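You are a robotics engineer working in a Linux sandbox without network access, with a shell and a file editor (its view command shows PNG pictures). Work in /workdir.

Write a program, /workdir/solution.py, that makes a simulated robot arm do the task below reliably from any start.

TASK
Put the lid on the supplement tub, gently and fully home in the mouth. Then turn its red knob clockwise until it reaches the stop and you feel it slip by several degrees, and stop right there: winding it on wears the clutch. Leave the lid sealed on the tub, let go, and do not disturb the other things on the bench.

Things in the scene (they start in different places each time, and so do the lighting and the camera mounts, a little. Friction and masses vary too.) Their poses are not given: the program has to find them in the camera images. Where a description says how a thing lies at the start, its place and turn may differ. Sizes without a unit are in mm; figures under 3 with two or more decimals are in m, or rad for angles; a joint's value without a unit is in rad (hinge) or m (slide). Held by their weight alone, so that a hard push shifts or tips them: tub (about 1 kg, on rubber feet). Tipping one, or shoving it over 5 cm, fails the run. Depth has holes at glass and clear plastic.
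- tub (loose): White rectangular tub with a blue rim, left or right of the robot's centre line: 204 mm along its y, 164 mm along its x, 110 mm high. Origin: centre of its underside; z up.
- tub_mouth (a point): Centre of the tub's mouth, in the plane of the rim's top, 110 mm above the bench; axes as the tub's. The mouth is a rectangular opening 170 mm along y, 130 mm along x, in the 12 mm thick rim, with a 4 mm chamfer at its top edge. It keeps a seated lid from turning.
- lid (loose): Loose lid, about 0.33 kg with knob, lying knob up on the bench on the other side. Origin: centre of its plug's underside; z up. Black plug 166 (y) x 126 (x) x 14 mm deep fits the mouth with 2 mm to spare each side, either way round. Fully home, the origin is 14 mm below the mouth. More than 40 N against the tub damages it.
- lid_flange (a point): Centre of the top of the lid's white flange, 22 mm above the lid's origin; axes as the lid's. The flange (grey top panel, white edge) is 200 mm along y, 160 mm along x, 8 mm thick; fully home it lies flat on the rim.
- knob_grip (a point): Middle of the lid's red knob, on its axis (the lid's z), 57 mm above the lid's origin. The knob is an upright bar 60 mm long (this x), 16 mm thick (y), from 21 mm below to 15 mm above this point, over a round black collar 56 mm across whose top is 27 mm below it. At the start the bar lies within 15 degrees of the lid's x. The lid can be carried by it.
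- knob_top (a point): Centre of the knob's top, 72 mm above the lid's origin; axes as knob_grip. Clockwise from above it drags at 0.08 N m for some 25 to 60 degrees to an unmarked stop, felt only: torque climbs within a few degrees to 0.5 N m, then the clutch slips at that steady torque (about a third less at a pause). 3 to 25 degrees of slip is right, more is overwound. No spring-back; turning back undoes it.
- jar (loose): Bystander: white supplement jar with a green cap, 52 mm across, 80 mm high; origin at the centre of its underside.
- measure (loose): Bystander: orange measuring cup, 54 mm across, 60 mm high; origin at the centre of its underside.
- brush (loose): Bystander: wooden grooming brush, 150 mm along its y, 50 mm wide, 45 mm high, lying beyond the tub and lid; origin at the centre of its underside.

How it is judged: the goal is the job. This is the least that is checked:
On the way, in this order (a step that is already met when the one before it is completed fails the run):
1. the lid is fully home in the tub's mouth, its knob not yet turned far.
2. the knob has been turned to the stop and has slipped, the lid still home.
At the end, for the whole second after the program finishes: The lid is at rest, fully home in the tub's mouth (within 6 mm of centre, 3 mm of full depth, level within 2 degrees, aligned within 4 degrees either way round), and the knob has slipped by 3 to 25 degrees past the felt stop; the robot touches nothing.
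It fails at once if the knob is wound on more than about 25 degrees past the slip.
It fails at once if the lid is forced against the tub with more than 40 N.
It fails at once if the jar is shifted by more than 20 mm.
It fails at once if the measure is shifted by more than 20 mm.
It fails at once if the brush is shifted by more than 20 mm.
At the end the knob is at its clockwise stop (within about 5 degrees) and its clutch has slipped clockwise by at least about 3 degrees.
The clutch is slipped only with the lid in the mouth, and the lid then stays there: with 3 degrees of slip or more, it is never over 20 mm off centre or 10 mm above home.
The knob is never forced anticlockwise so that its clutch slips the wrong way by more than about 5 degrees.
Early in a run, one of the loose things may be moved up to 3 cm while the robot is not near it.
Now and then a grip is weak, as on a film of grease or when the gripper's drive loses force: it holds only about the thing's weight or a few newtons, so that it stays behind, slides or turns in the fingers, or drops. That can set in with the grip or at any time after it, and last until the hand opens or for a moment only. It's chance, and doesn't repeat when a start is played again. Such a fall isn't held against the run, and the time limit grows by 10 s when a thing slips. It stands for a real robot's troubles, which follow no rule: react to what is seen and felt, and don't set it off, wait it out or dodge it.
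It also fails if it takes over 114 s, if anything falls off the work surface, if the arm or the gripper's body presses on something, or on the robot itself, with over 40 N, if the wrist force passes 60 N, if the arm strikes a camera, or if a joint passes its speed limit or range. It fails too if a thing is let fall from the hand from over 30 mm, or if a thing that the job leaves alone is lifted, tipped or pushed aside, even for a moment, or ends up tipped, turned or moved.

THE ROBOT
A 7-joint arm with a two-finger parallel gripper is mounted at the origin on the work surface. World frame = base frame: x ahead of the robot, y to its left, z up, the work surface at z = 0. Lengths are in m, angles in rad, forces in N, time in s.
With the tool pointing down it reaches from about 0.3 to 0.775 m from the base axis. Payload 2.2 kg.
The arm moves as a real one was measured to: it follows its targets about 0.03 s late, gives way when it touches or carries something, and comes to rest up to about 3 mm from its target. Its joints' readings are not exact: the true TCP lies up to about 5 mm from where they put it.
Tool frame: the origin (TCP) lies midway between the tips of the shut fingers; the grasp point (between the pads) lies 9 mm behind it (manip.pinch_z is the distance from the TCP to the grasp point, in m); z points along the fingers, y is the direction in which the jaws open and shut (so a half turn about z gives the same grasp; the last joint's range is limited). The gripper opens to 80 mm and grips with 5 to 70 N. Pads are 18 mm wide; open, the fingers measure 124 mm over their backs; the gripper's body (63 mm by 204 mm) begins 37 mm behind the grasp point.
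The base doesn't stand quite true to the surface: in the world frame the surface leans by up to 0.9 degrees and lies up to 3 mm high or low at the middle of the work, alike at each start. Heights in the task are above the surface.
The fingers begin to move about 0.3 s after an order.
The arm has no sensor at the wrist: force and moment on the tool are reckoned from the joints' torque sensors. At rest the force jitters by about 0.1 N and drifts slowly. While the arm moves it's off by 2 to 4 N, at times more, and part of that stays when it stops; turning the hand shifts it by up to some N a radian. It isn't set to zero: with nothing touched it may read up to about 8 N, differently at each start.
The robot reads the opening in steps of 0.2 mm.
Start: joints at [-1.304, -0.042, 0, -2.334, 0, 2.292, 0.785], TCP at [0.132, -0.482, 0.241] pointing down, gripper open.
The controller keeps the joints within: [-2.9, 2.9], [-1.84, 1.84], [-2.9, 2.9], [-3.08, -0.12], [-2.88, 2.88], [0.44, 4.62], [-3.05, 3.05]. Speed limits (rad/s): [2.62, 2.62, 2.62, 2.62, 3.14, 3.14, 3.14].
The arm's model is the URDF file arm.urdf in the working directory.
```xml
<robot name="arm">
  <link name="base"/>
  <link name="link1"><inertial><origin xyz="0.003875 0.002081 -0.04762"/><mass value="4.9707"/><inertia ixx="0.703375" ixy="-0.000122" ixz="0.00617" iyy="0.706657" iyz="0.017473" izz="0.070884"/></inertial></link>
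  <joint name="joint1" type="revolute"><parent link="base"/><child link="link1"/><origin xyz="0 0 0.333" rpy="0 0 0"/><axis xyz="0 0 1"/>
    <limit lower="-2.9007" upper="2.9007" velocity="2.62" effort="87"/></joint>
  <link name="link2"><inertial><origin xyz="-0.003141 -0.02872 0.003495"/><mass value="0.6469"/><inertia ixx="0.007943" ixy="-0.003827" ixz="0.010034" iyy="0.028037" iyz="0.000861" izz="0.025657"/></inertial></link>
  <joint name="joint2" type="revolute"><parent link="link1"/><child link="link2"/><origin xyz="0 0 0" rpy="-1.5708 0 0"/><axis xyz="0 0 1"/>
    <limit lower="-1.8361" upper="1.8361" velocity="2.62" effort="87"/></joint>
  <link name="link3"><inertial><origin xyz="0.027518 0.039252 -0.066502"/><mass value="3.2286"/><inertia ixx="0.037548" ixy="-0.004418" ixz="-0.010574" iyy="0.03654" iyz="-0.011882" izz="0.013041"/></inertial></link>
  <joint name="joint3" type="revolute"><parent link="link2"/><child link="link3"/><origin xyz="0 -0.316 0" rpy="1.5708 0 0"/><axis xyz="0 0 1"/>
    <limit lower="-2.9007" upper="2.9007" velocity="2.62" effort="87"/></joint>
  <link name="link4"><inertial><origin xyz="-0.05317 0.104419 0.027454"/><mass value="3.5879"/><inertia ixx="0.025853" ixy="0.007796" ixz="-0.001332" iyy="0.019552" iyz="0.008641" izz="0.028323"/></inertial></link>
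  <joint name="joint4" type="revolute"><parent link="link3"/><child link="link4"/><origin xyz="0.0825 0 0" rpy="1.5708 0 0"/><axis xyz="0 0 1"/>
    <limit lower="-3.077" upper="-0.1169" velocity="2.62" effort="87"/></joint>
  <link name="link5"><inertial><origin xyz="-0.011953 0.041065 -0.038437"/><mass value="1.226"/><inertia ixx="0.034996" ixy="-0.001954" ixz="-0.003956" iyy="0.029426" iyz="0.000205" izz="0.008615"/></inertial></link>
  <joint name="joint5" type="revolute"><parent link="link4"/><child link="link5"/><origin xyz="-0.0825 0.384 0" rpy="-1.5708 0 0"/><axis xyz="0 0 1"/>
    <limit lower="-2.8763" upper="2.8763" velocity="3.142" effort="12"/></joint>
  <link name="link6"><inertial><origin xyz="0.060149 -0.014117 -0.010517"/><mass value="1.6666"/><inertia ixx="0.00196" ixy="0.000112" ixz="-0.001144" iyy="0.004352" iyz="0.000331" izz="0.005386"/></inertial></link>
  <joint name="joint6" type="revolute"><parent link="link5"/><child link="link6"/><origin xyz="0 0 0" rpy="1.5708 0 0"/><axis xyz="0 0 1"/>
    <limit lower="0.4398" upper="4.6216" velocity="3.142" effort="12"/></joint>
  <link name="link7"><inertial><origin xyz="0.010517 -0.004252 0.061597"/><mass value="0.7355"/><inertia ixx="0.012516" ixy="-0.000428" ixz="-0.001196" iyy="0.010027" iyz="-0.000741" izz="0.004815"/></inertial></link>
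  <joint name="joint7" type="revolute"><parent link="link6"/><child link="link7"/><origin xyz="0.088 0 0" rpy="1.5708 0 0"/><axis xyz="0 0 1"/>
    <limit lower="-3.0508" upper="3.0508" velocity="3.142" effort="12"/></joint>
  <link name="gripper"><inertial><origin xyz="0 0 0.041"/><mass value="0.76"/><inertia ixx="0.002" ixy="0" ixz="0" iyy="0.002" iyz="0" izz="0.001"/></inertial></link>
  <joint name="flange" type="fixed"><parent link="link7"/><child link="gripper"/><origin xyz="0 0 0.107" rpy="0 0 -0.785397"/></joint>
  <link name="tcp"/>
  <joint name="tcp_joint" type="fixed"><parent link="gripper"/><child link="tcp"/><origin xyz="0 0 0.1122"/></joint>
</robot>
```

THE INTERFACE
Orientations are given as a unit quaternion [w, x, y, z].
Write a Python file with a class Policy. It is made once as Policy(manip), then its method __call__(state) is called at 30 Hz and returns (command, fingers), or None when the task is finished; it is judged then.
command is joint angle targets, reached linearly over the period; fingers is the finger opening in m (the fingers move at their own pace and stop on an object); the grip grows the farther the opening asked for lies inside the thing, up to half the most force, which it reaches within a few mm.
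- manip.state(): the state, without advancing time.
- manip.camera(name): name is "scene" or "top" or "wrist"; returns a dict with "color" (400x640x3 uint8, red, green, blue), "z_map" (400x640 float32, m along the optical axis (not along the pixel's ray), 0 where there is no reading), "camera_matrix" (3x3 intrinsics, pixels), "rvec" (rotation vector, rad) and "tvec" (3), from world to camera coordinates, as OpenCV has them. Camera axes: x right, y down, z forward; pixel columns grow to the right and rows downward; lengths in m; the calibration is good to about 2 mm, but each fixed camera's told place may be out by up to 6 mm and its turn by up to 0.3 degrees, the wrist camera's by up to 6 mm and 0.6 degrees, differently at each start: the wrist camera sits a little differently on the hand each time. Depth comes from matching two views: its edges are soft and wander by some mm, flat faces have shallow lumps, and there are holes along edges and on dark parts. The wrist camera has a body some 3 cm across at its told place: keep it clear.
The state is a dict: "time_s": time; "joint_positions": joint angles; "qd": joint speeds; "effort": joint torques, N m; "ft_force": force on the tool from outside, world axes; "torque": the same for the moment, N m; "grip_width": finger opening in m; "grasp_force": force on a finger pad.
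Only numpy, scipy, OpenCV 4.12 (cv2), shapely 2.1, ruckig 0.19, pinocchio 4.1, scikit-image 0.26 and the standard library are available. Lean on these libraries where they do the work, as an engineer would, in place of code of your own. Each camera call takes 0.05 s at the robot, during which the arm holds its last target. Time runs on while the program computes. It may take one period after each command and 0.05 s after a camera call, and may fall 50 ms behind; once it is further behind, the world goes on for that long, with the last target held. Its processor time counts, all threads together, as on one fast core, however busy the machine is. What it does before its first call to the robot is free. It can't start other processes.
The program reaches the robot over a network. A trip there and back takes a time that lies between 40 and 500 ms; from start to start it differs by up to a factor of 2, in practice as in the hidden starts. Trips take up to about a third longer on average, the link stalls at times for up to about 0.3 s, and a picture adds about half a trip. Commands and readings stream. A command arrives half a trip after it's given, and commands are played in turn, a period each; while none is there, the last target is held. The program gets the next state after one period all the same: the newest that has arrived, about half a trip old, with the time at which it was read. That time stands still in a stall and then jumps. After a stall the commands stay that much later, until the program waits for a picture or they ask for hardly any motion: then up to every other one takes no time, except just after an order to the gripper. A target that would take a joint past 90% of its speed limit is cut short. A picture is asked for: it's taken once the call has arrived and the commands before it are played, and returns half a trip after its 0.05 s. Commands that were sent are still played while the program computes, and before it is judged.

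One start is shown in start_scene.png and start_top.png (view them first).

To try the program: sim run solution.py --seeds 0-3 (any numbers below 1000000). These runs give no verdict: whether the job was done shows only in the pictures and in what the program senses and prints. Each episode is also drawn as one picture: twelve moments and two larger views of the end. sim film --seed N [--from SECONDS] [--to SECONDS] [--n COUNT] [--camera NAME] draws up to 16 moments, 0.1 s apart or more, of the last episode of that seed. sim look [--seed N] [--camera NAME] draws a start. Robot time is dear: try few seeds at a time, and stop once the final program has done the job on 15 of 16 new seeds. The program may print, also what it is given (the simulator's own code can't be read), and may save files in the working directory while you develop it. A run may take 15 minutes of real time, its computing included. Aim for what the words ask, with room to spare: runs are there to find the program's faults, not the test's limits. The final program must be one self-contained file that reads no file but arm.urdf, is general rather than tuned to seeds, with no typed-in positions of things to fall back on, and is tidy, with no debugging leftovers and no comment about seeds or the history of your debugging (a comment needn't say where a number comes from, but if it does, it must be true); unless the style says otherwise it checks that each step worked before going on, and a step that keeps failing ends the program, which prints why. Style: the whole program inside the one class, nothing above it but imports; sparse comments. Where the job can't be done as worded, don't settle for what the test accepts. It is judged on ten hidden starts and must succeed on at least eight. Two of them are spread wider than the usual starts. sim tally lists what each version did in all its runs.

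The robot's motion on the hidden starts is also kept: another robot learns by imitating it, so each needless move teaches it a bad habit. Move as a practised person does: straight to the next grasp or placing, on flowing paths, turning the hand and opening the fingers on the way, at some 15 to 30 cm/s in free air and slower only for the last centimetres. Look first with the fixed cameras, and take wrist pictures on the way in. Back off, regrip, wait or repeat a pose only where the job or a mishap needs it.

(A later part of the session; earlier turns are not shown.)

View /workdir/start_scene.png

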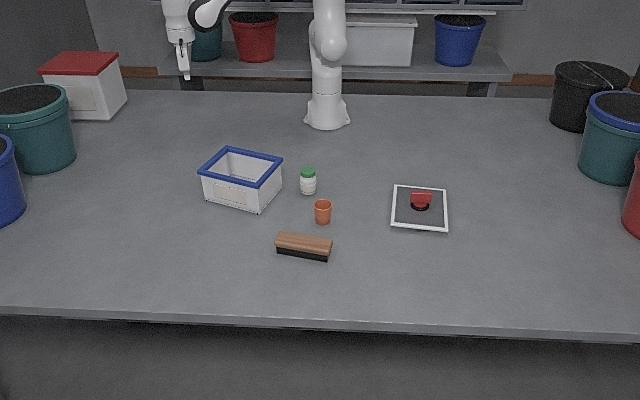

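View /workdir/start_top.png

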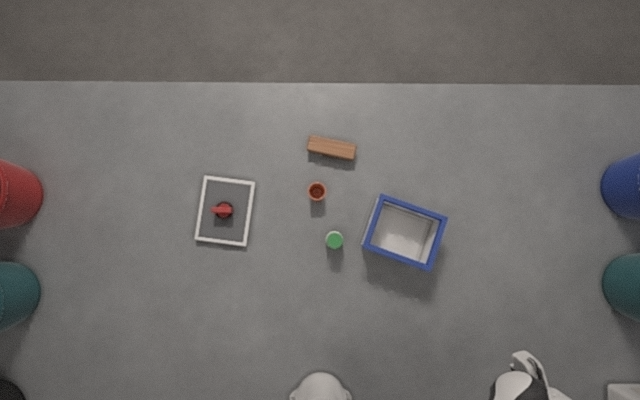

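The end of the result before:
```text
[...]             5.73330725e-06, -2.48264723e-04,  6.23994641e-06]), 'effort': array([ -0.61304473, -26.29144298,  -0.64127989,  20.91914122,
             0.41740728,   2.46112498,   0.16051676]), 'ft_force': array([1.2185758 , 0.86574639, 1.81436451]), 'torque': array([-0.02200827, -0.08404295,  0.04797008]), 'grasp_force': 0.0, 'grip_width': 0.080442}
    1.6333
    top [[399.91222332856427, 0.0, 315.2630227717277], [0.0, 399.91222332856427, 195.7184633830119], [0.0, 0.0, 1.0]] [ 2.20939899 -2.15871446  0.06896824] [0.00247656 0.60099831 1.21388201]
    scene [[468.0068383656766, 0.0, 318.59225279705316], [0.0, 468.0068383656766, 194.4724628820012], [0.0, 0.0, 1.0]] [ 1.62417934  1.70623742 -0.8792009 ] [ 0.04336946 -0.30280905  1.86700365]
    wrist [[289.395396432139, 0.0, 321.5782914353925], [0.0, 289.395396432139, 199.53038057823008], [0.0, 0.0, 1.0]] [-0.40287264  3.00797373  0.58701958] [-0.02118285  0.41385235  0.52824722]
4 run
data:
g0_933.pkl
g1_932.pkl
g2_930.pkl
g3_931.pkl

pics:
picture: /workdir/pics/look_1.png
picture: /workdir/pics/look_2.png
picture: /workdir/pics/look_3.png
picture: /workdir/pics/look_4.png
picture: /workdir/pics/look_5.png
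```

```bash
cd /workdir; cat > dev/v.py <<'E'
import pickle,glob,cv2,numpy as np
from scipy.spatial.transform import Rotation as Ro
rows=[]
for f in sorted(glob.glob('data/g*.pkl')):
    d=pickle.load(open(f,'rb'))
    r=[]
    for n in('top','scene','wrist'):
        c=d[n]; R=cv2.Rodrigues(c['rvec'])[0]; print(n,(-R.T@c['tvec']).round(3),R[2].round(3))
    c=d['top'];R=cv2.Rodrigues(c['rvec'])[0];K=c['camera_matrix']
    v,u=np.mgrid[:400,:640];z=c['z_map']
    P=(np.stack([(u-K[0,2])/K[0,0]*z,(v-K[1,2])/K[1,1]*z,z],-1)-c['tvec'])@R
    h=cv2.applyColorMap(np.clip((P[...,2]+.02)/.15*255,0,255).astype('u1'),cv2.COLORMAP_JET);h[z==0]=0
    rows.append(np.hstack([cv2.resize(x[100:320,150:500],None,fx=2,fy=2,interpolation=0) for x in (c['color'][...,::-1],h)]))
cv2.imwrite('pics/a.png',np.vstack(rows))
im=[cv2.imread(f'pics/look_{i}.png') for i in range(1,6)]
print([i.shape for i in im])
im.append(cv2.resize(d['wrist']['color'][...,::-1],im[0].shape[1::-1]))
cv2.imwrite('pics/b.png',np.vstack([np.hstack(im[i:i+2]) for i in (0,2,4)]))
E
python dev/v.py
```

View /workdir/pics/a.png

View /workdir/pics/b.png

```text
top [ 0.51  -0.002  1.225] [ 0.093 -0.007 -0.996]
scene [1.669 0.067 0.867] [-0.805 -0.045 -0.591]
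wrist [ 0.133 -0.567  0.334] [-0.099  0.363 -0.927]
top [0.517 0.009 1.252] [ 0.068  0.006 -0.998]
scene [1.687 0.058 0.854] [-0.807 -0.05  -0.588]
wrist [ 0.133 -0.567  0.334] [-0.099  0.363 -0.927]
top [0.492 0.009 1.246] [ 0.103 -0.003 -0.995]
scene [1.671 0.046 0.829] [-0.817 -0.024 -0.577]
wrist [ 0.133 -0.567  0.334] [-0.099  0.363 -0.927]
top [0.504 0.026 1.251] [ 0.098 -0.029 -0.995]
scene [1.688 0.073 0.853] [-0.808 -0.061 -0.586]
wrist [ 0.133 -0.567  0.334] [-0.099  0.363 -0.927]
[(400, 640, 3), (400, 640, 3), (400, 640, 3), (400, 640, 3), (400, 640, 3)]
```

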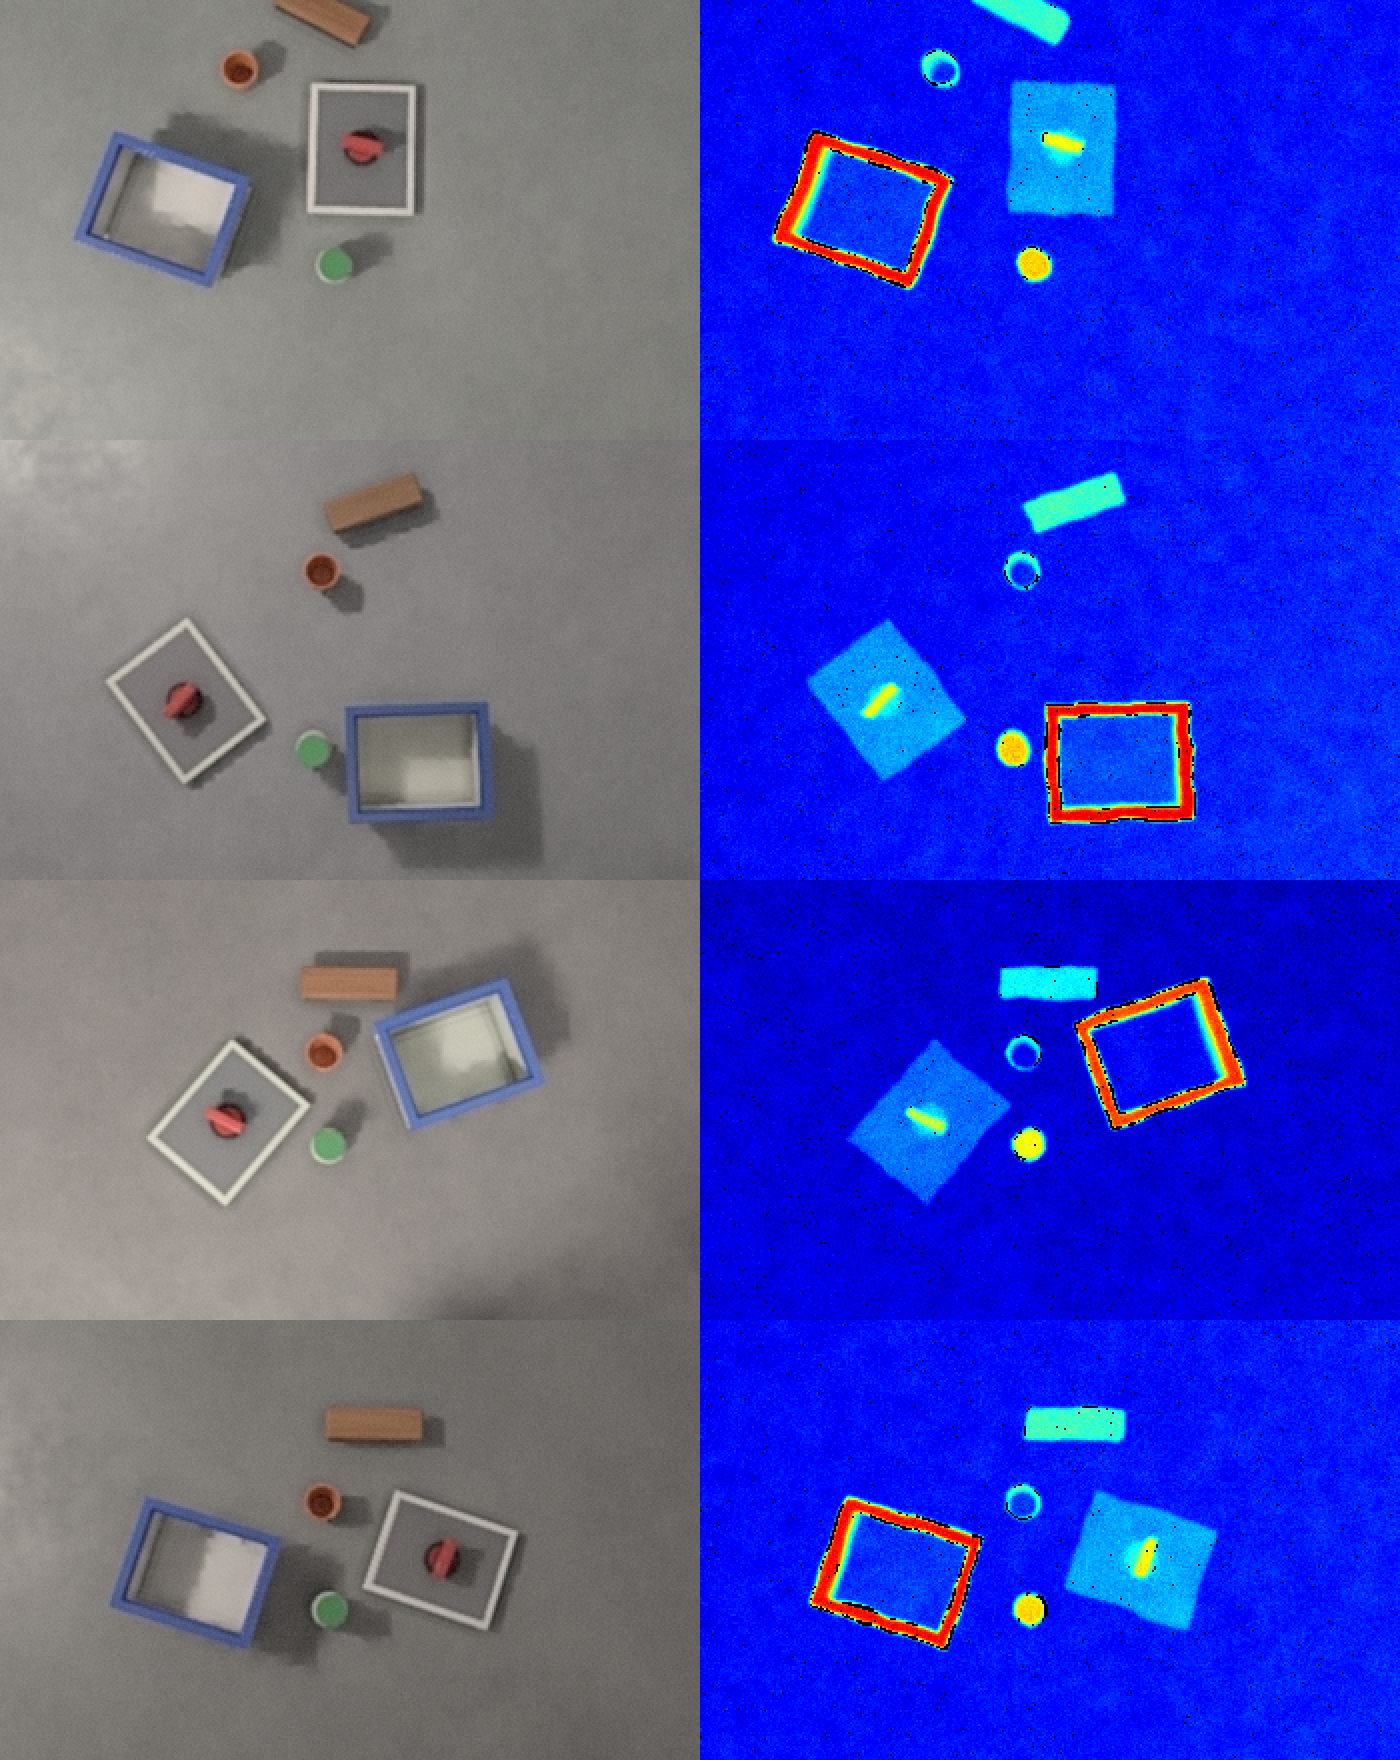

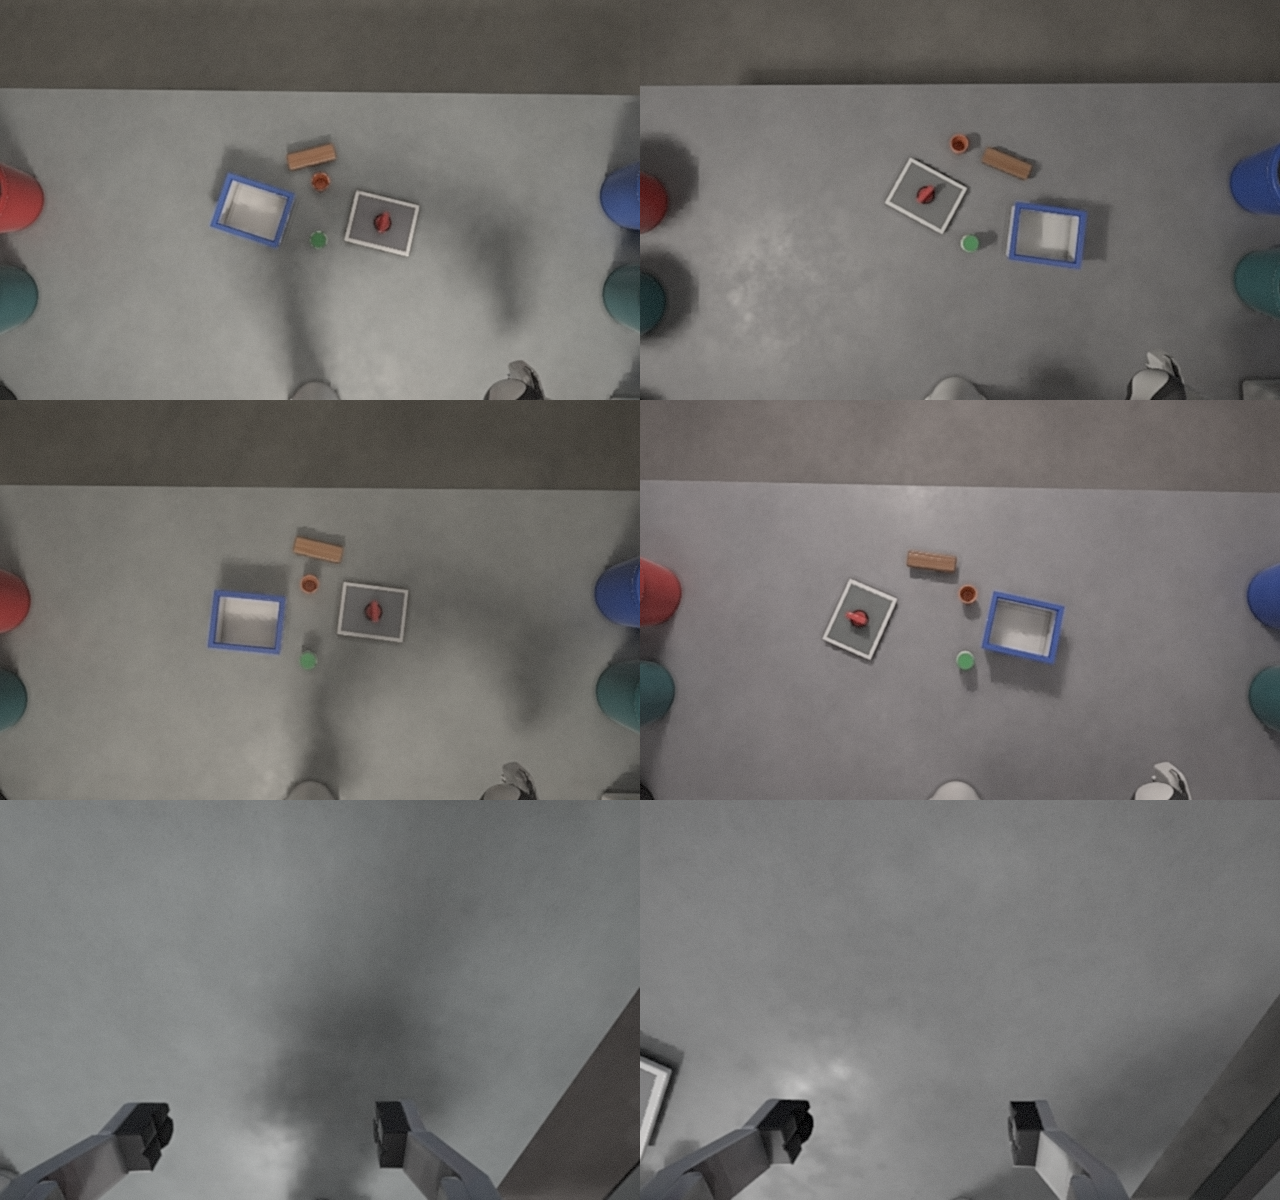

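```bash
cd /workdir; cat > dev/v2.py <<'E'
import pickle,glob,cv2,numpy as np,pinocchio as pin
np.set_printoptions(precision=4,suppress=True)
m=pin.buildModelFromUrdf('arm.urdf');D=m.createData();fid=m.getFrameId('tcp')
rows=[]
for f in sorted(glob.glob('data/g*.pkl')):
    d=pickle.load(open(f,'rb'));c=d['wrist'];K=c['camera_matrix']
    pin.framesForwardKinematics(m,D,d['st']['joint_positions']);T=D.oMf[fid].homogeneous
    C=np.eye(4);C[:3,:3]=cv2.Rodrigues(c['rvec'])[0];C[:3,3]=c['tvec']
    X=C@T;print(np.linalg.inv(X))
    im=cv2.resize((255*(c['color'][...,::-1]/255.)**.6).astype('u1'),None,fx=4,fy=4,interpolation=cv2.INTER_CUBIC)
    for x in(-.009,.009):
      for y in(-.0402,.0402):
        for z in (0,-.0176):
          p=K@(X@[x,y,z,1])[:3];p=p[:2]/p[2];cv2.circle(im,tuple(((p+.5)*4).astype(int).tolist()),2,(0,0,255),-1)
    z=c['z_map'];h=cv2.applyColorMap(np.clip((z-.05)/.12*255,0,255).astype('u1'),cv2.COLORMAP_JET);h[z==0]=0
    h=cv2.resize(h,None,fx=4,fy=4,interpolation=0)
    rows.append(np.hstack([a[280*4:390*4,s*4:(s+110)*4] for a in(im,h) for s in (85,355)]))
cv2.imwrite('pics/a.png',np.vstack(rows))
E
python dev/v2.py
```

View /workdir/pics/a.png

```text
[[-0.0006 -0.9274 -0.3742  0.0827]
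 [ 1.     -0.0004 -0.0005  0.0216]
 [ 0.0003 -0.3742  0.9274 -0.0935]
 [ 0.      0.      0.      1.    ]]
[[-0.0005 -0.9274 -0.3742  0.0827]
 [ 1.     -0.0004 -0.0005  0.0216]
 [ 0.0003 -0.3742  0.9274 -0.0935]
 [ 0.      0.      0.      1.    ]]
[[-0.0005 -0.9274 -0.3742  0.0827]
 [ 1.     -0.0004 -0.0005  0.0216]
 [ 0.0003 -0.3742  0.9274 -0.0935]
 [ 0.      0.      0.      1.    ]]
[[-0.0005 -0.9273 -0.3742  0.0827]
 [ 1.     -0.0004 -0.0005  0.0216]
 [ 0.0003 -0.3742  0.9273 -0.0935]
 [ 0.      0.      0.      1.    ]]
```

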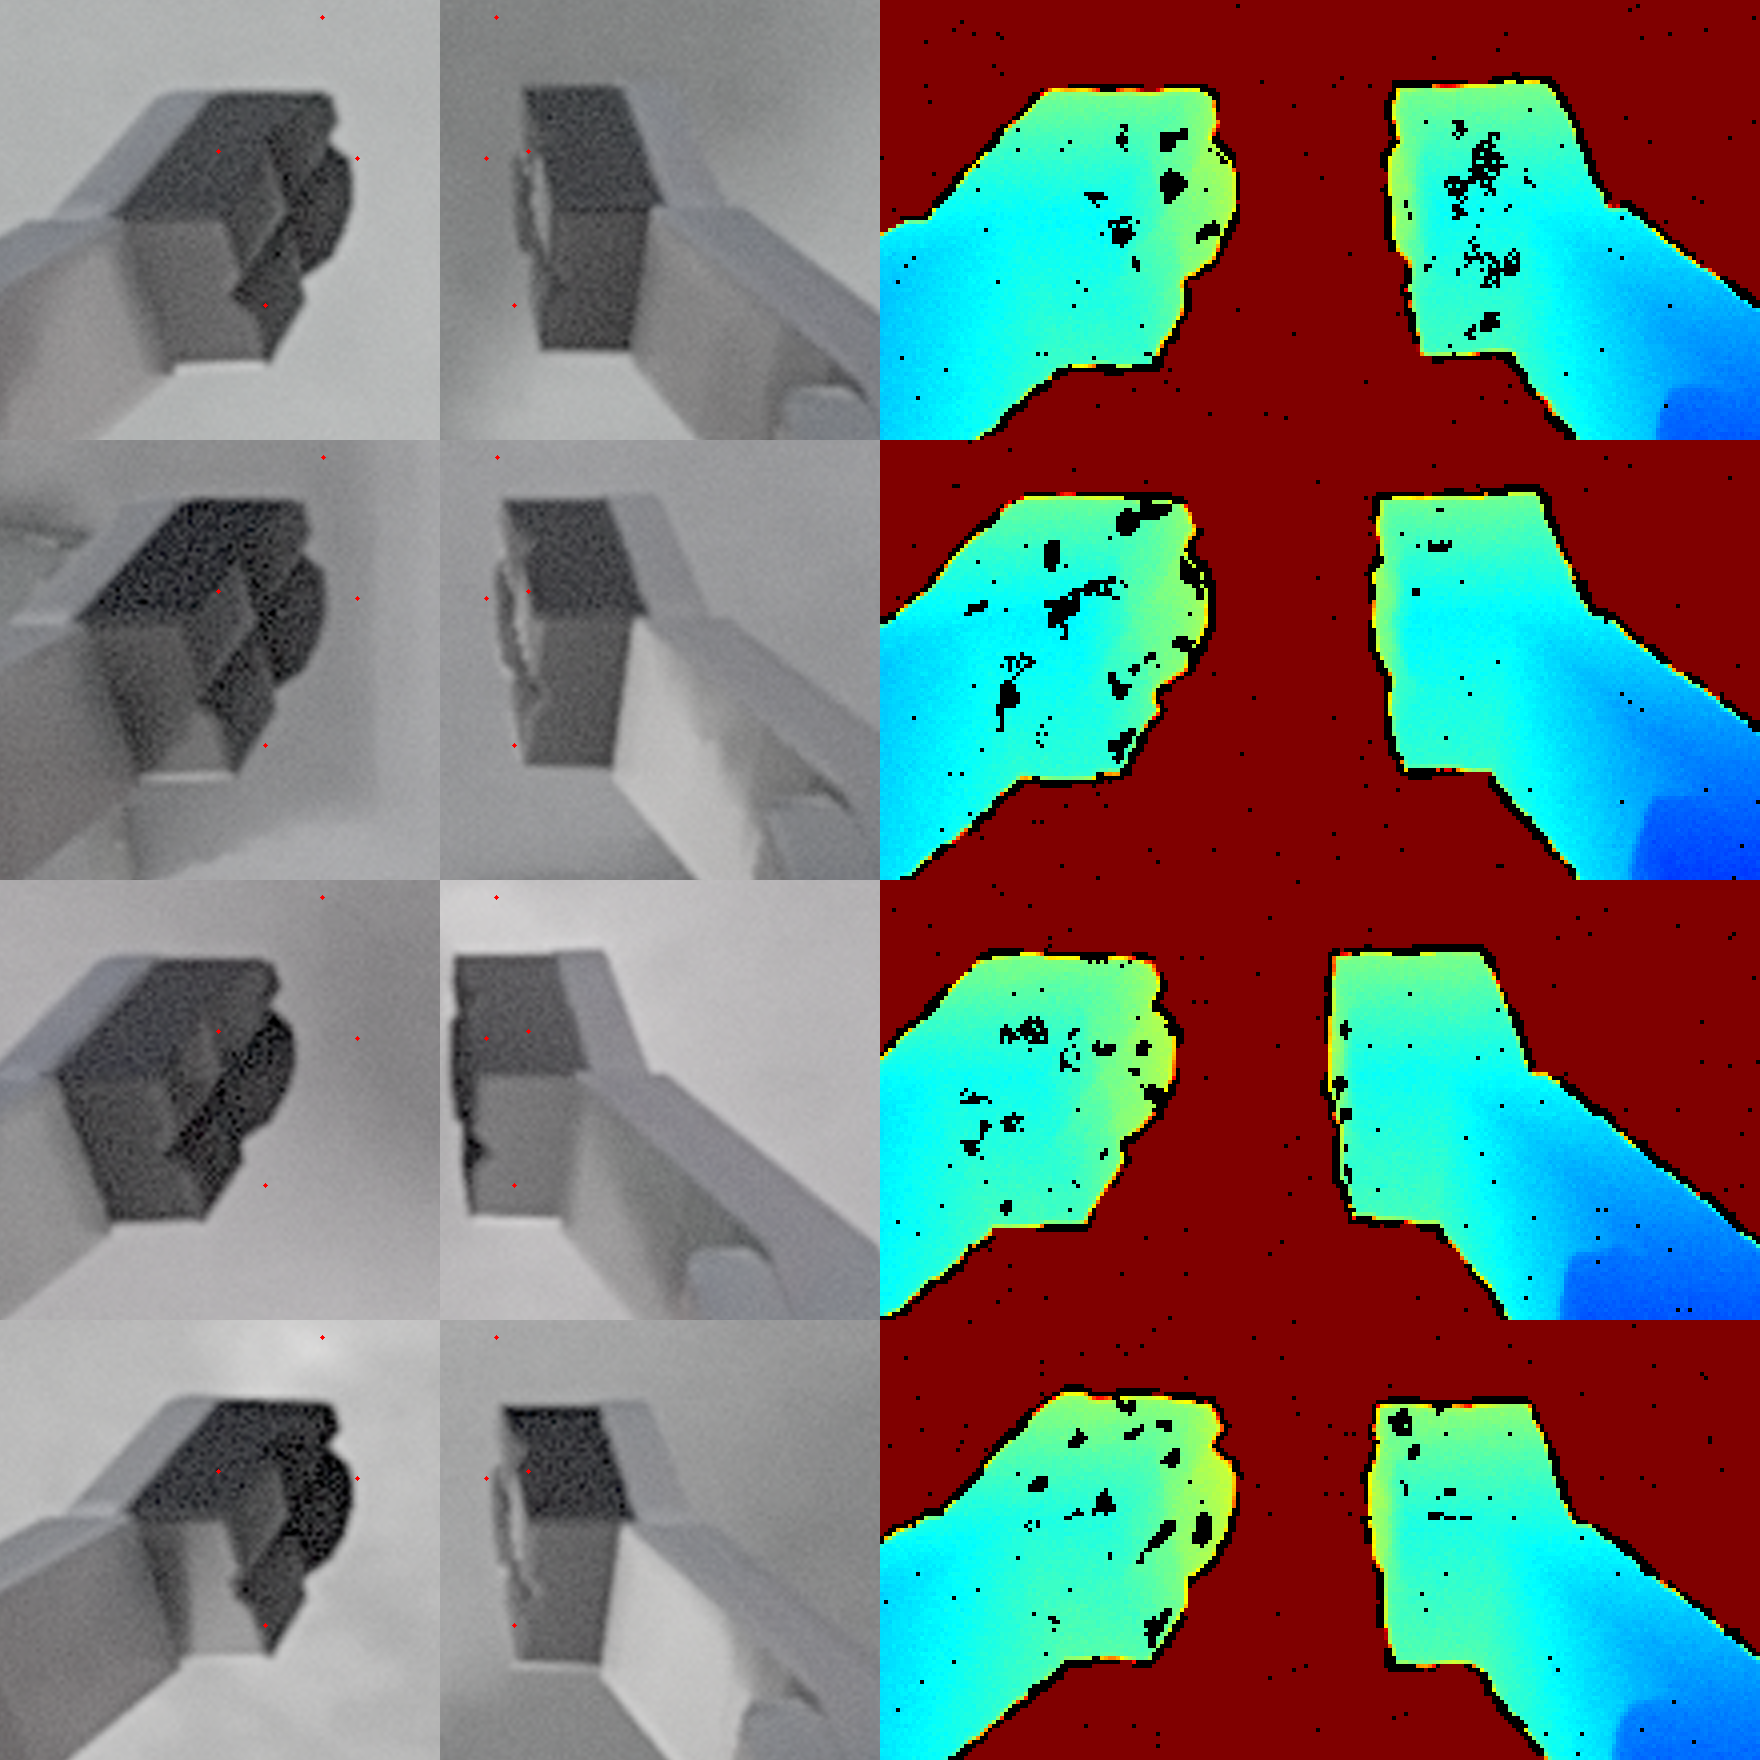

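```bash
cd /workdir; cat > dev/v3.py <<'E'
import pickle,glob,cv2,numpy as np,pinocchio as pin
np.set_printoptions(precision=2,suppress=True)
m=pin.buildModelFromUrdf('arm.urdf');D=m.createData();fid=m.getFrameId('tcp')
rows=[]
for f in sorted(glob.glob('data/g*.pkl')):
    d=pickle.load(open(f,'rb'));c=d['wrist'];K=c['camera_matrix']
    pin.framesForwardKinematics(m,D,d['st']['joint_positions']);T=D.oMf[fid].homogeneous
    C=np.eye(4);C[:3,:3]=cv2.Rodrigues(c['rvec'])[0];C[:3,3]=c['tvec']
    X=np.linalg.inv(C@T)
    v,u=np.mgrid[:400,:640];z=c['z_map']
    P=np.stack([(u-K[0,2])/K[0,0]*z,(v-K[1,2])/K[1,1]*z,z],-1)@X[:3,:3].T+X[:3,3]
    ok=(z>0)&(z<.14); ok=cv2.erode(ok.astype('u1'),np.ones((3,3)))>0
    p=P[ok]*1000
    r=[]
    for a,b,w in((1,2,700),(1,0,700),(0,2,300)):
        im=np.full((350,w,3),255,'u1')
        for g in range(-70,71,10):
            cv2.line(im,(w//2+g*5,0),(w//2+g*5,350),(200,200,200) if g else (0,0,255));cv2.line(im,(0,250+g*5),(w,250+g*5),(200,200,200) if g else (0,0,255))
        x=(w//2+p[:,a]*5).astype(int);y=(250+p[:,b]*5).astype(int);k=(x>=0)&(x<w)&(y>=0)&(y<350);im[y[k],x[k]]=0;r.append(im)
    rows.append(np.hstack(r))
cv2.imwrite('pics/a.png',np.vstack(rows))
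E
python dev/v3.py
```

View /workdir/pics/a.png

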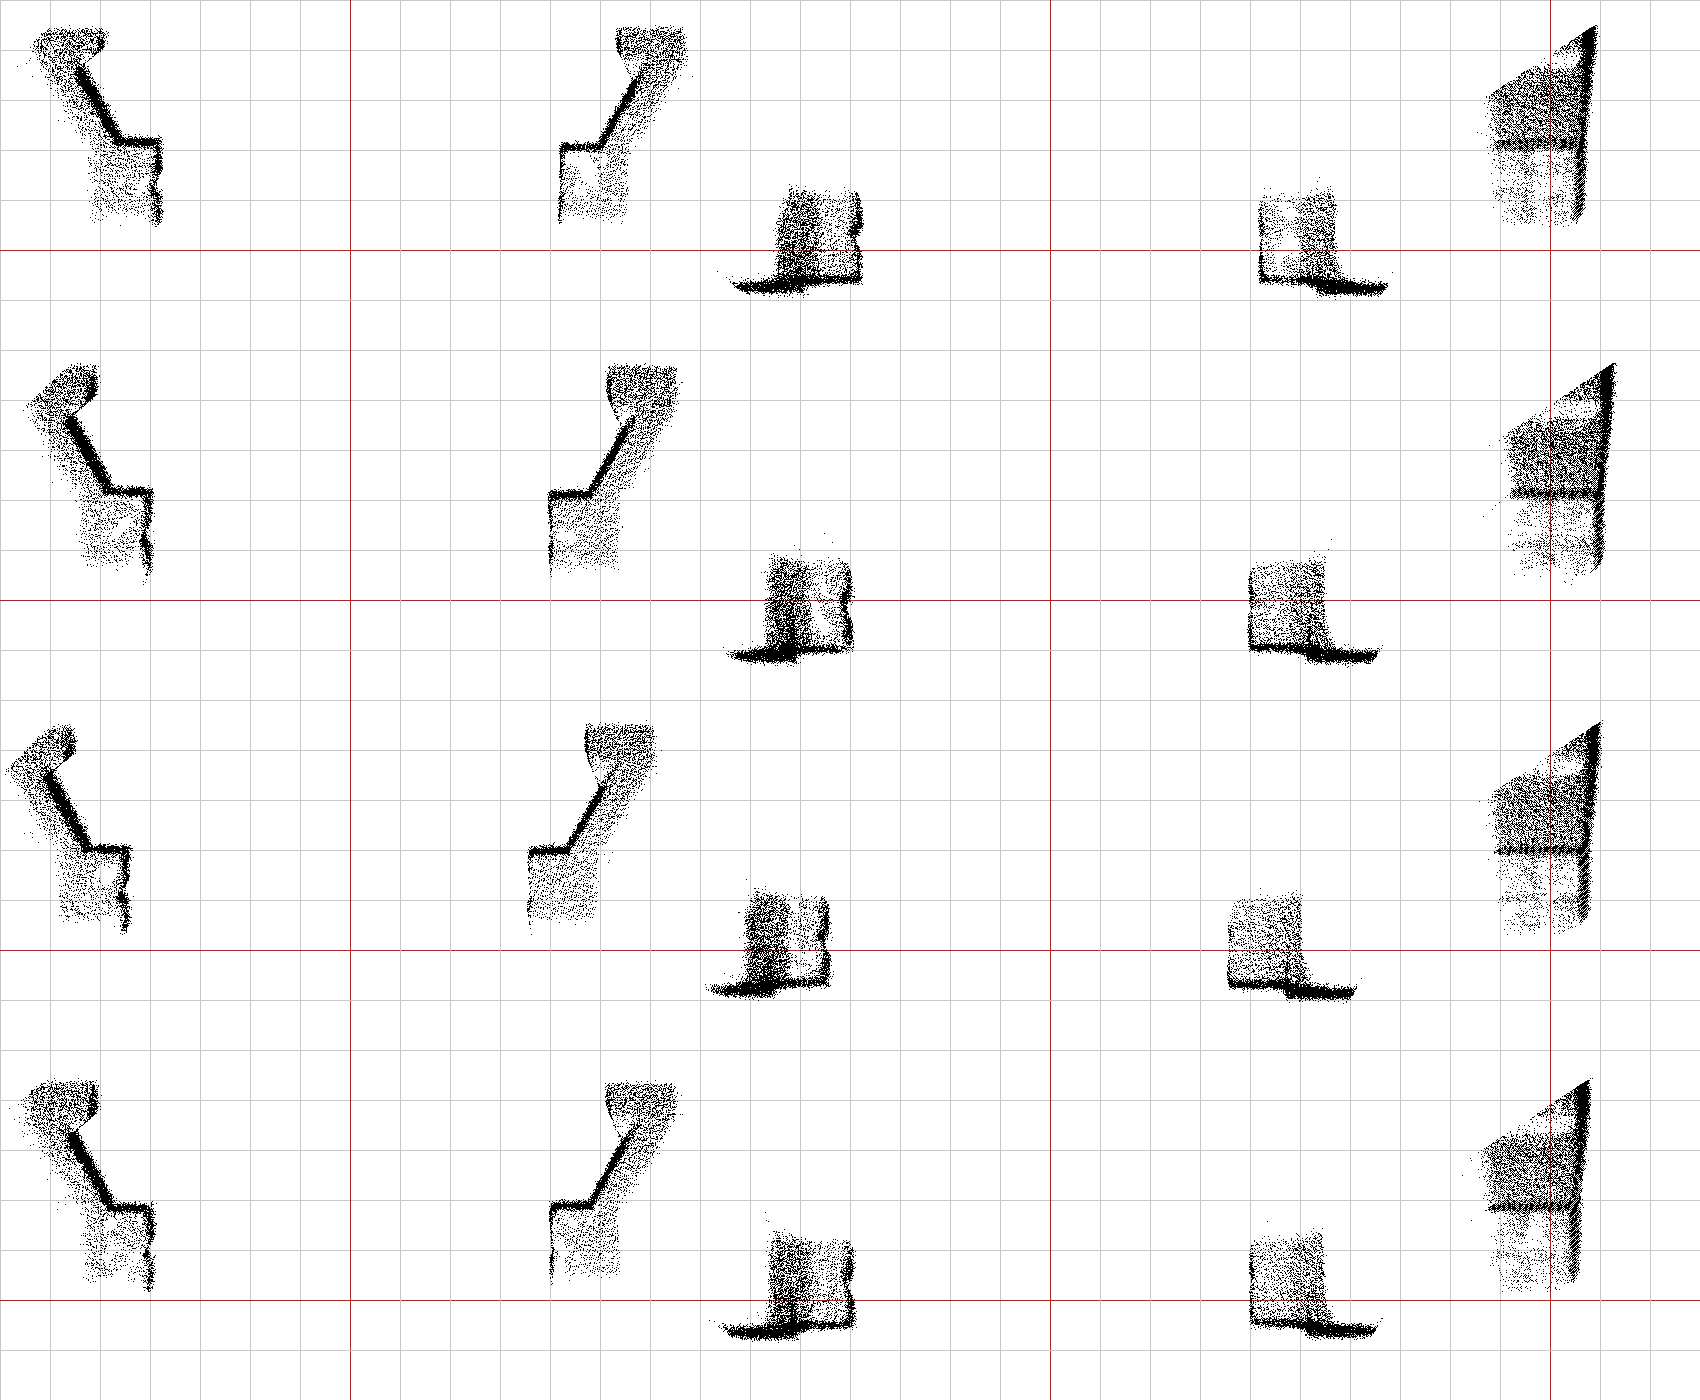

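```bash
cd /workdir; cat > dev/core.py <<'E'
import cv2
import numpy as np
import pinocchio as pin
from ruckig import InputParameter, Ruckig, Trajectory
from scipy.ndimage import map_coordinates
from scipy.optimize import least_squares
from scipy.spatial.transform import Rotation


class Policy:
    DT = 1 / 30
    RIM_Z, RIM_HALF, MOUTH_HALF, RIM_THICK = 0.110, (0.082, 0.102), (0.065, 0.085), 0.012
    PLUG_DEPTH, FLANGE_Z, FLANGE_HALF, WHITE_EDGE = 0.014, 0.022, (0.080, 0.100), 0.010
    KNOB_TOP, BAR_THICK, GRASP_Z = 0.072, 0.016, 0.053
    PAD = 0.018
    OPEN, AJAR, SHUT = 0.08, 0.045, 0.0

    class Failure(Exception):
        pass

    def __init__(self, manip):
        cv2.setNumThreads(1)
        self.manip = manip
        self.model = pin.buildModelFromUrdf("arm.urdf")
        self.data = self.model.createData()
        self.tcp = self.model.getFrameId("tcp")
        self.rng = np.random.default_rng(0)
        self.mount_shift = np.zeros(3)
        self.bench = pin.SE3.Identity()
        self.fingers = self.OPEN
        self.state = self.q = self.target = None
        self.steps = self.job()

    def __call__(self, state):
        self.state = state
        if self.q is None:
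            self.q = np.array(state["joint_positions"], float)
            self.target = self.fk(self.q)
        try:
            next(self.steps)
        except StopIteration:
            return None
        return self.q.copy(), self.fingers

    # ---- geometry

    @staticmethod
    def pose(x=0.0, y=0.0, z=0.0, yaw=0.0):
        return pin.SE3(pin.rpy.rpyToMatrix(0.0, 0.0, float(yaw)), np.array([x, y, z], float))

    @staticmethod
    def plane(point, normal):
        tilt = pin.Quaternion.FromTwoVectors(np.array([0.0, 0.0, 1.0]), np.asarray(normal, float))
        return pin.SE3(tilt.matrix(), np.array(point, float))

    @staticmethod
    def local(frame, points):
        return (points - frame.translation) @ frame.rotation

    @staticmethod
    def yaw(frame):
        return np.arctan2(frame.rotation[1, 0], frame.rotation[0, 0])

    @staticmethod
    def wrap(angle, period=2 * np.pi):
        return (angle + period / 2) % period - period / 2

    @staticmethod
    def raised(frame, height):
        return pin.SE3(frame.rotation, frame.translation + [0, 0, height])

    def fk(self, q):
        pin.framesForwardKinematics(self.model, self.data, np.asarray(q, float))
        return self.data.oMf[self.tcp].copy()

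    def ik(self, goal, q):
        q, free = q.copy(), [0, 1, 3, 4, 5, 6]
        for _ in range(20):
            error = pin.log6(self.fk(q).actInv(goal)).vector
            if np.abs(error).max() < 1e-6:
                break
            jacobian = pin.computeFrameJacobian(self.model, self.data, q, self.tcp)[:, free]
            q[free] += np.linalg.solve(jacobian.T @ jacobian + 1e-5 * np.eye(6), jacobian.T @ error)
        return q

    def hand(self):
        return self.fk(self.state["joint_positions"])

    def wrist_angle(self, frame):
        """The last joint's angle for a downward hand pose, taken nearest the middle of its range."""
        x, y, _ = frame.translation
        return self.wrap(np.arctan2(y, x) + np.pi / 4 - self.yaw(frame))

    # ---- vision

    def picture(self, name):
        raw = self.manip.camera(name)
        self.state = self.manip.state()
        eye = pin.SE3(cv2.Rodrigues(np.asarray(raw["rvec"], float))[0], np.asarray(raw["tvec"], float)).inverse()
        K, depth = np.asarray(raw["camera_matrix"], float), raw["z_map"]
        return dict(name=name, eye=eye, K=K, depth=depth, color=raw["color"].astype(np.float32))

    def points(self, pic, mask):
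        v, u = np.nonzero(mask & (pic["depth"] > 0))
        z, K = pic["depth"][v, u], pic["K"]
        rays = np.c_[(u - K[0, 2]) / K[0, 0] * z, (v - K[1, 2]) / K[1, 1] * z, z]
        return rays @ pic["eye"].rotation.T + pic["eye"].translation

    def sparse_points(self, pic, step):
        mask = np.zeros(pic["depth"].shape, bool)
        mask[::step, ::step] = True
        return self.points(pic, mask)

    def on_bench(self, points):
        p = self.local(self.bench, points)
        return (points[:, 0] > 0.2) & (np.hypot(points[:, 0], points[:, 1]) < 0.9) & (np.abs(points[:, 1]) < 0.6) \
            & (p[:, 2] > -0.03) & (p[:, 2] < 0.3)

    def fit_plane(self, points, normal, point, bands):
        for band in bands:
            near = points[np.abs((points - point) @ normal) < band]
            point = near.mean(0)
            normal = np.linalg.eigh(np.cov(near.T))[1][:, 0]
            normal = normal * np.sign(normal[2])
        return self.plane(point, normal)

    def find_bench(self, pic):
        points = self.sparse_points(pic, 4)
        return self.fit_plane(points[self.on_bench(points)], np.array([0, 0, 1.0]), np.zeros(3), (0.025, 0.008, 0.005))

    def sample(self, pic, image, frame, xy):
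        """Image values at points of a frame's xy plane; NaN where they are out of view or hidden."""
        view = pic["eye"].actInv(frame)
        p = (xy @ view.rotation[:, :2].T + view.translation) @ pic["K"].T
        u, v = p[..., 0] / p[..., 2], p[..., 1] / p[..., 2]
        values = map_coordinates(image, [v, u], order=1, cval=np.nan)
        depth = map_coordinates(pic["depth"], [v, u], order=0)
        values[(depth > 0) & (depth < p[..., 2] - 0.015)] = np.nan
        return values

    @staticmethod
    def outline(half, spacing, margin=0.0):
        """Points round a rectangle, and their outward normals."""
        points, normals = [], []
        for axis in (0, 1):
            reach = half[1 - axis] - margin
            along = np.linspace(-reach, reach, int(2 * reach / spacing) + 1)
            for sign in (-1, 1):
                normal = sign * np.eye(2)[axis]
                points.append(normal * half[axis] + np.outer(along, np.eye(2)[1 - axis]))
                normals.append(np.tile(normal, (len(along), 1)))
        return np.vstack(points), np.vstack(normals)

    def match_band(self, pic, image, frame, half, width, reach, turns):
        """Coarse search in a frame's plane for a bright rectangular band with a darker inside."""
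        step = 0.002
        n, size = int(reach / step), int(0.135 / step)
        grid = np.arange(-n - size, n + size + 1) * step
        flat = self.sample(pic, image, frame, np.stack(np.meshgrid(grid, grid, indexing="ij"), -1))
        windows = np.lib.stride_tricks.sliding_window_view(flat, (2 * n + 1, 2 * n + 1))
        points, normals = self.outline(np.array(half) - width / 2, 0.01, width)
        best = (-np.inf, None)
        for turn in turns:
            rotation = self.pose(yaw=turn).rotation[:2, :2]
            on, off = (np.rint(p @ rotation.T / step).astype(int) + size for p in (points, points - normals * width))
            score = np.nansum(windows[on[:, 0], on[:, 1]] - windows[off[:, 0], off[:, 1]], 0)
            i, j = np.unravel_index(score.argmax(), score.shape)
            if score[i, j] > best[0]:
                best = (score[i, j], self.pose((i - n) * step, (j - n) * step, 0, turn))
        return frame * best[1]

    def fit_edges(self, pic, image, frame, edges, contrast):
        """Refine a frame in its plane against image edges; also gives how many edge points agree, per axis."""
        for reach in (0.007, 0.004):
            points, normals = edges(frame.actInv(pic["eye"].translation))
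            offsets = np.arange(-reach, reach + 1e-6, 0.0005)
            profile = self.sample(pic, image, frame, points[:, None] + normals[:, None] * offsets[:, None])
            rise = np.diff(profile, axis=1)
            seen = np.nansum(rise, 1) > contrast
            seen &= np.isfinite(profile[:, np.abs(offsets) < 0.003]).all(1)
            if seen.sum() < 10:
                return frame, np.zeros(2)
            points, normals, rise = points[seen], normals[seen], np.nan_to_num(rise[seen])
            weight = np.maximum(rise - 0.4 * rise.max(1, keepdims=True), 0)
            found = weight @ (offsets[1:] - 0.00025) / weight.sum(1)
            design = np.c_[normals, points[:, 0] * normals[:, 1] - points[:, 1] * normals[:, 0]]
            design, found = np.vstack([design, 0.05 * np.eye(3) * [1, 1, 0.1]]), np.r_[found, 0, 0, 0]
            fit = least_squares(lambda x: design @ x - found, np.zeros(3), lambda x: design,
                                loss="soft_l1", f_scale=0.0005, x_scale=[1e-3, 1e-3, 1e-2], gtol=1e-12)
            frame = frame * self.pose(fit.x[0], fit.x[1], 0, fit.x[2])
        self.dbg = (points, normals, fit.fun[:-3])
        return frame, np.abs(normals[np.abs(fit.fun[:-3]) < 0.002]).sum(0)

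    def rim_edges(self, eye):
        """The blue rim's outline as seen from a point, with normals pointing into the blue."""
        shrink = eye[2] / (eye[2] + self.RIM_THICK)
        points, normals = [], []
        for half, inward in ((self.RIM_HALF, -1), (self.MOUTH_HALF, 1)):
            top, normal = self.outline(half, 0.003, 0.003)
            normal = inward * normal
            bottom = eye[:2] + (top - eye[:2]) * shrink
            points.append(np.where((((bottom - top) * normal).sum(1) < 0)[:, None], bottom, top))
            normals.append(normal)
        return np.vstack(points), np.vstack(normals)

    def find_tub(self, pic, guess=None):
        """Pose of the tub's mouth, or None."""
        red, green, blue = cv2.split(pic["color"])
        mask = (blue > 1.45 * red + 5) & (blue > 1.25 * green)
        if pic["name"] == "wrist":
            mask = cv2.erode(mask.astype(np.uint8), np.ones((5, 5))) > 0
        points = self.points(pic, mask)
        p = self.local(self.bench, points[self.on_bench(points)])
        p = p[np.abs(p[:, 2] - self.RIM_Z) < 0.015]
        if len(p) < 100:
            return None
        height = np.median(p[:, 2]) if pic["name"] == "wrist" else self.RIM_Z
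        if guess is None:
            p = p[np.linalg.norm(p[:, :2] - np.median(p[:, :2], 0), axis=1) < 0.2]
            (x, y), sides, degrees = cv2.minAreaRect(p[:, :2].astype(np.float32))
            yaw = np.radians(degrees + 90 * (sides[0] > sides[1]))
        else:
            flat = self.bench.actInv(guess)
            (x, y, _), yaw = flat.translation, self.yaw(flat)
        frame = self.bench * self.pose(x, y, height, yaw)
        frame = self.match_band(pic, blue - red, frame, self.RIM_HALF, 0.017, 0.04, np.radians(np.arange(-15, 16, 2.5)))
        frame, support = self.fit_edges(pic, blue - red, frame, self.rim_edges, 15)
        self.support = support
        return frame if support.sum() > 40 and support.min() >= 3 else None

    def find_lid(self, pic):
        """Pose of the lid and the bar's angle on it, or None."""
        red, green, blue = cv2.split(pic["color"])
        mask = (red > 1.6 * green + 8) & (green - blue < 0.15 * (red - blue))
        count, labels, stats, _ = cv2.connectedComponentsWithStats(cv2.dilate(mask.astype(np.uint8), np.ones((3, 3))))
        cloud = self.sparse_points(pic, 4 if pic["name"] == "wrist" else 1)
        for label in 1 + np.argsort(-stats[1:, cv2.CC_STAT_AREA])[:8]:
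            bar = self.points(pic, mask & (labels == label))
            if len(bar) < 20 or not self.on_bench(np.median(bar, 0)[None])[0]:
                continue
            found = self.fit_lid(pic, green, cloud, bar, self.points(pic, mask))
            if found:
                return found
        return None

    def fit_lid(self, pic, grey, cloud, bar, reds):
        centre = np.median(bar, 0)
        near = cloud[(np.abs(cloud - centre) < 0.1).all(1)]
        distance = np.linalg.norm(near - centre, axis=1)
        near = near[(distance > 0.045) & (distance < 0.09)]
        if len(near) < 100:
            return None
        a, b, c = near[self.rng.integers(len(near), size=(3, 150))]
        normals = np.cross(b - a, c - a)
        normals *= np.sign(normals[:, 2:]) / (np.linalg.norm(normals, axis=1, keepdims=True) + 1e-12)
        levels = (normals * a).sum(1)
        votes = (np.abs(near[::len(near) // 500 + 1] @ normals.T - levels) < 0.003).sum(0)
        votes *= (np.abs(normals @ centre - levels - 0.04) < 0.017) & (normals[:, 2] > 0.5)
        if not votes.any():
            return None
        frame = self.fit_plane(near, normals[votes.argmax()], a[votes.argmax()], (0.004, 0.003))
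        frame = frame * self.pose(*frame.actInv(centre)[:2])
        frame = self.match_band(pic, grey, frame, self.FLANGE_HALF, self.WHITE_EDGE, 0.03, np.radians(np.arange(0, 180, 3)))
        p = self.local(frame, cloud)
        panel = (np.abs(p) < [0.07, 0.09, 0.008]).all(1) & (np.hypot(p[:, 0], p[:, 1]) > 0.04)
        if panel.sum() < 100:
            return None
        level = self.fit_plane(p[panel], np.array([0, 0, 1.0]), np.zeros(3), (0.006, 0.003))
        frame = frame * level * self.pose(*level.actInv(np.zeros(3))[:2])
        panel_edge = self.outline(np.array(self.FLANGE_HALF) - self.WHITE_EDGE, 0.003, 0.004)
        frame, support = self.fit_edges(pic, grey, frame, lambda eye: panel_edge, 15)
        self.support = support
        if support.sum() < 60 or support.min() < 12:
            return None
        lid = frame * self.pose(z=-self.FLANGE_Z)
        p = self.local(lid, reds)
        p = p[(np.hypot(p[:, 0], p[:, 1]) < 0.04) & (np.abs(p[:, 2] - self.KNOB_TOP) < 0.007), :2]
        if len(p) < 10:
            return None
        x, y = np.linalg.eigh(np.cov(p.T))[1][:, 1]
        return lid, self.wrap(np.arctan2(y, x), np.pi)

    def calibrate(self, pic):
        """Find where the wrist camera really sits, from the pads of the open fingers."""
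        hand, half = self.hand(), self.state["grip_width"] / 2
        close = cv2.erode(((pic["depth"] > 0) & (pic["depth"] < 0.14)).astype(np.uint8), np.ones((3, 3))) > 0
        p = self.local(hand, self.points(pic, close))
        p = p[(np.abs(p[:, 0]) < 0.02) & (np.abs(np.abs(p[:, 1]) - half) < 0.025) & (np.abs(p[:, 2] + 0.012) < 0.02)]
        errors = []
        for sign in (-1, 1):
            finger = p[sign * p[:, 1] > 0] * [1, sign, 1]
            if len(finger) < 200:
                return
            pad = finger[finger[:, 2] > np.percentile(finger[:, 2], 99) - 0.012]
            inner, front = np.percentile(pad[:, 1], 4), np.percentile(pad[:, 0], 75)
            shelf = finger[(np.abs(finger[:, 1] - inner - 0.004) < 0.002) & (np.abs(finger[:, 0] - front + 0.009) < 0.006)]
            if len(shelf) < 20:
                return
            errors.append([front - self.PAD / 2, sign * (inner - half), np.percentile(shelf[:, 2], 35) + self.PAD])
        self.errs = np.array(errors)
        error = np.mean(errors, 0)
        if np.abs(error).max() < 0.009:
            self.mount_shift = -error

    def wrist_picture(self, calibrate=False):
        pic = self.picture("wrist")
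        if calibrate:
            self.calibrate(pic)
        pic["eye"] = pin.SE3(pic["eye"].rotation, pic["eye"].translation + self.hand().rotation @ self.mount_shift)
        return pic

    # ---- motion

    def command(self, frame):
        self.target, self.q = frame, self.ik(frame, self.q)

    def wait(self, seconds):
        for _ in range(round(seconds / self.DT)):
            yield

    def move(self, goal, via=(), speed=0.28, end_speed=0.0):
        """Follow the Bezier curve over the via points, turning the hand on the way."""
        start = self.target
        curve = np.array([start.translation, *via, goal.translation])[None].repeat(200, 0)
        u = np.linspace(0, 1, 200)[:, None, None]
        while curve.shape[1] > 1:
            curve = (1 - u) * curve[:, :-1] + u * curve[:, 1:]
        curve = curve[:, 0]
        arc = np.r_[0, np.cumsum(np.linalg.norm(np.diff(curve, axis=0), axis=1) + 1e-9)]
        azimuth = self.wrap(np.arctan2(*goal.translation[1::-1]) - np.arctan2(*start.translation[1::-1]))
        turn = azimuth - self.wrist_angle(goal) + self.wrist_angle(start)
        spin = lambda angle: pin.rpy.rpyToMatrix(0.0, 0.0, float(angle))
        tilt = pin.log3((spin(turn) @ start.rotation).T @ goal.rotation)
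        length = max(arc[-1], 0.17 * abs(turn), 0.17 * abs(turn - azimuth), 0.3 * np.linalg.norm(tilt), 1e-4)
        limits, profile = InputParameter(1), Trajectory(1)
        limits.target_position, limits.target_velocity = [length], [end_speed]
        limits.max_velocity, limits.max_acceleration, limits.max_jerk = [speed], [0.7], [3.0]
        Ruckig(1).calculate(limits, profile)
        for t in np.linspace(0, profile.duration, int(profile.duration / self.DT) + 2)[1:]:
            share = profile.at_time(t)[0][0] / length
            place = np.array([np.interp(share * arc[-1], arc, axis) for axis in curve.T])
            self.command(pin.SE3(spin(share * turn) @ start.rotation @ pin.exp3(share * tilt), place))
            yield

    def grasp_pose(self, lid, bar):
        down = pin.SE3(np.diag([1.0, -1.0, -1.0]), np.zeros(3))
        return lid * self.pose(z=self.GRASP_Z - self.manip.pinch_z, yaw=bar) * down

E
cat > dev/t1.py <<'E'
import sys;sys.path.insert(0,'dev')
from core import *
import pickle,glob,time
np.set_printoptions(precision=2,suppress=True)
class M:
    pinch_z=.0088
    def camera(s,n):return s.d[n]
    def state(s):return s.d['st']
def show(F):return (F.translation*1000,np.degrees(pin.rpy.matrixToRpy(F.rotation)))
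for f in sorted(glob.glob('data/g*.pkl')):
    m=M();m.d=pickle.load(open(f,'rb'));p=Policy(m)
    pic=p.picture('top');t=time.time();p.bench=p.find_bench(pic);print(f,show(p.bench),time.time()-t)
    for n in('top','scene'):
        pic=p.picture(n)
        if n=='scene':p.bench=p.find_bench(pic);print(show(p.bench))
        t=time.time();T=p.find_tub(pic);print(' tub',T and show(T),p.support,time.time()-t)
        t=time.time();L=p.find_lid(pic);print(' lid',L and (show(L[0]),np.degrees(L[1])),p.support,time.time()-t)
    p.wrist_picture(True);print(p.errs*1000)
E
OMP_NUM_THREADS=1 python dev/t1.py
```

```text
Traceback (most recent call last):
  File "/workdir/dev/t1.py", line 11, in <module>
    m=M();m.d=pickle.load(open(f,'rb'));p=Policy(m)
                                          ~~~~~~^^^
  File "/workdir/dev/core.py", line 32, in __init__
    self.steps = self.job()
                 ^^^^^^^^
AttributeError: 'Policy' object has no attribute 'job'
```

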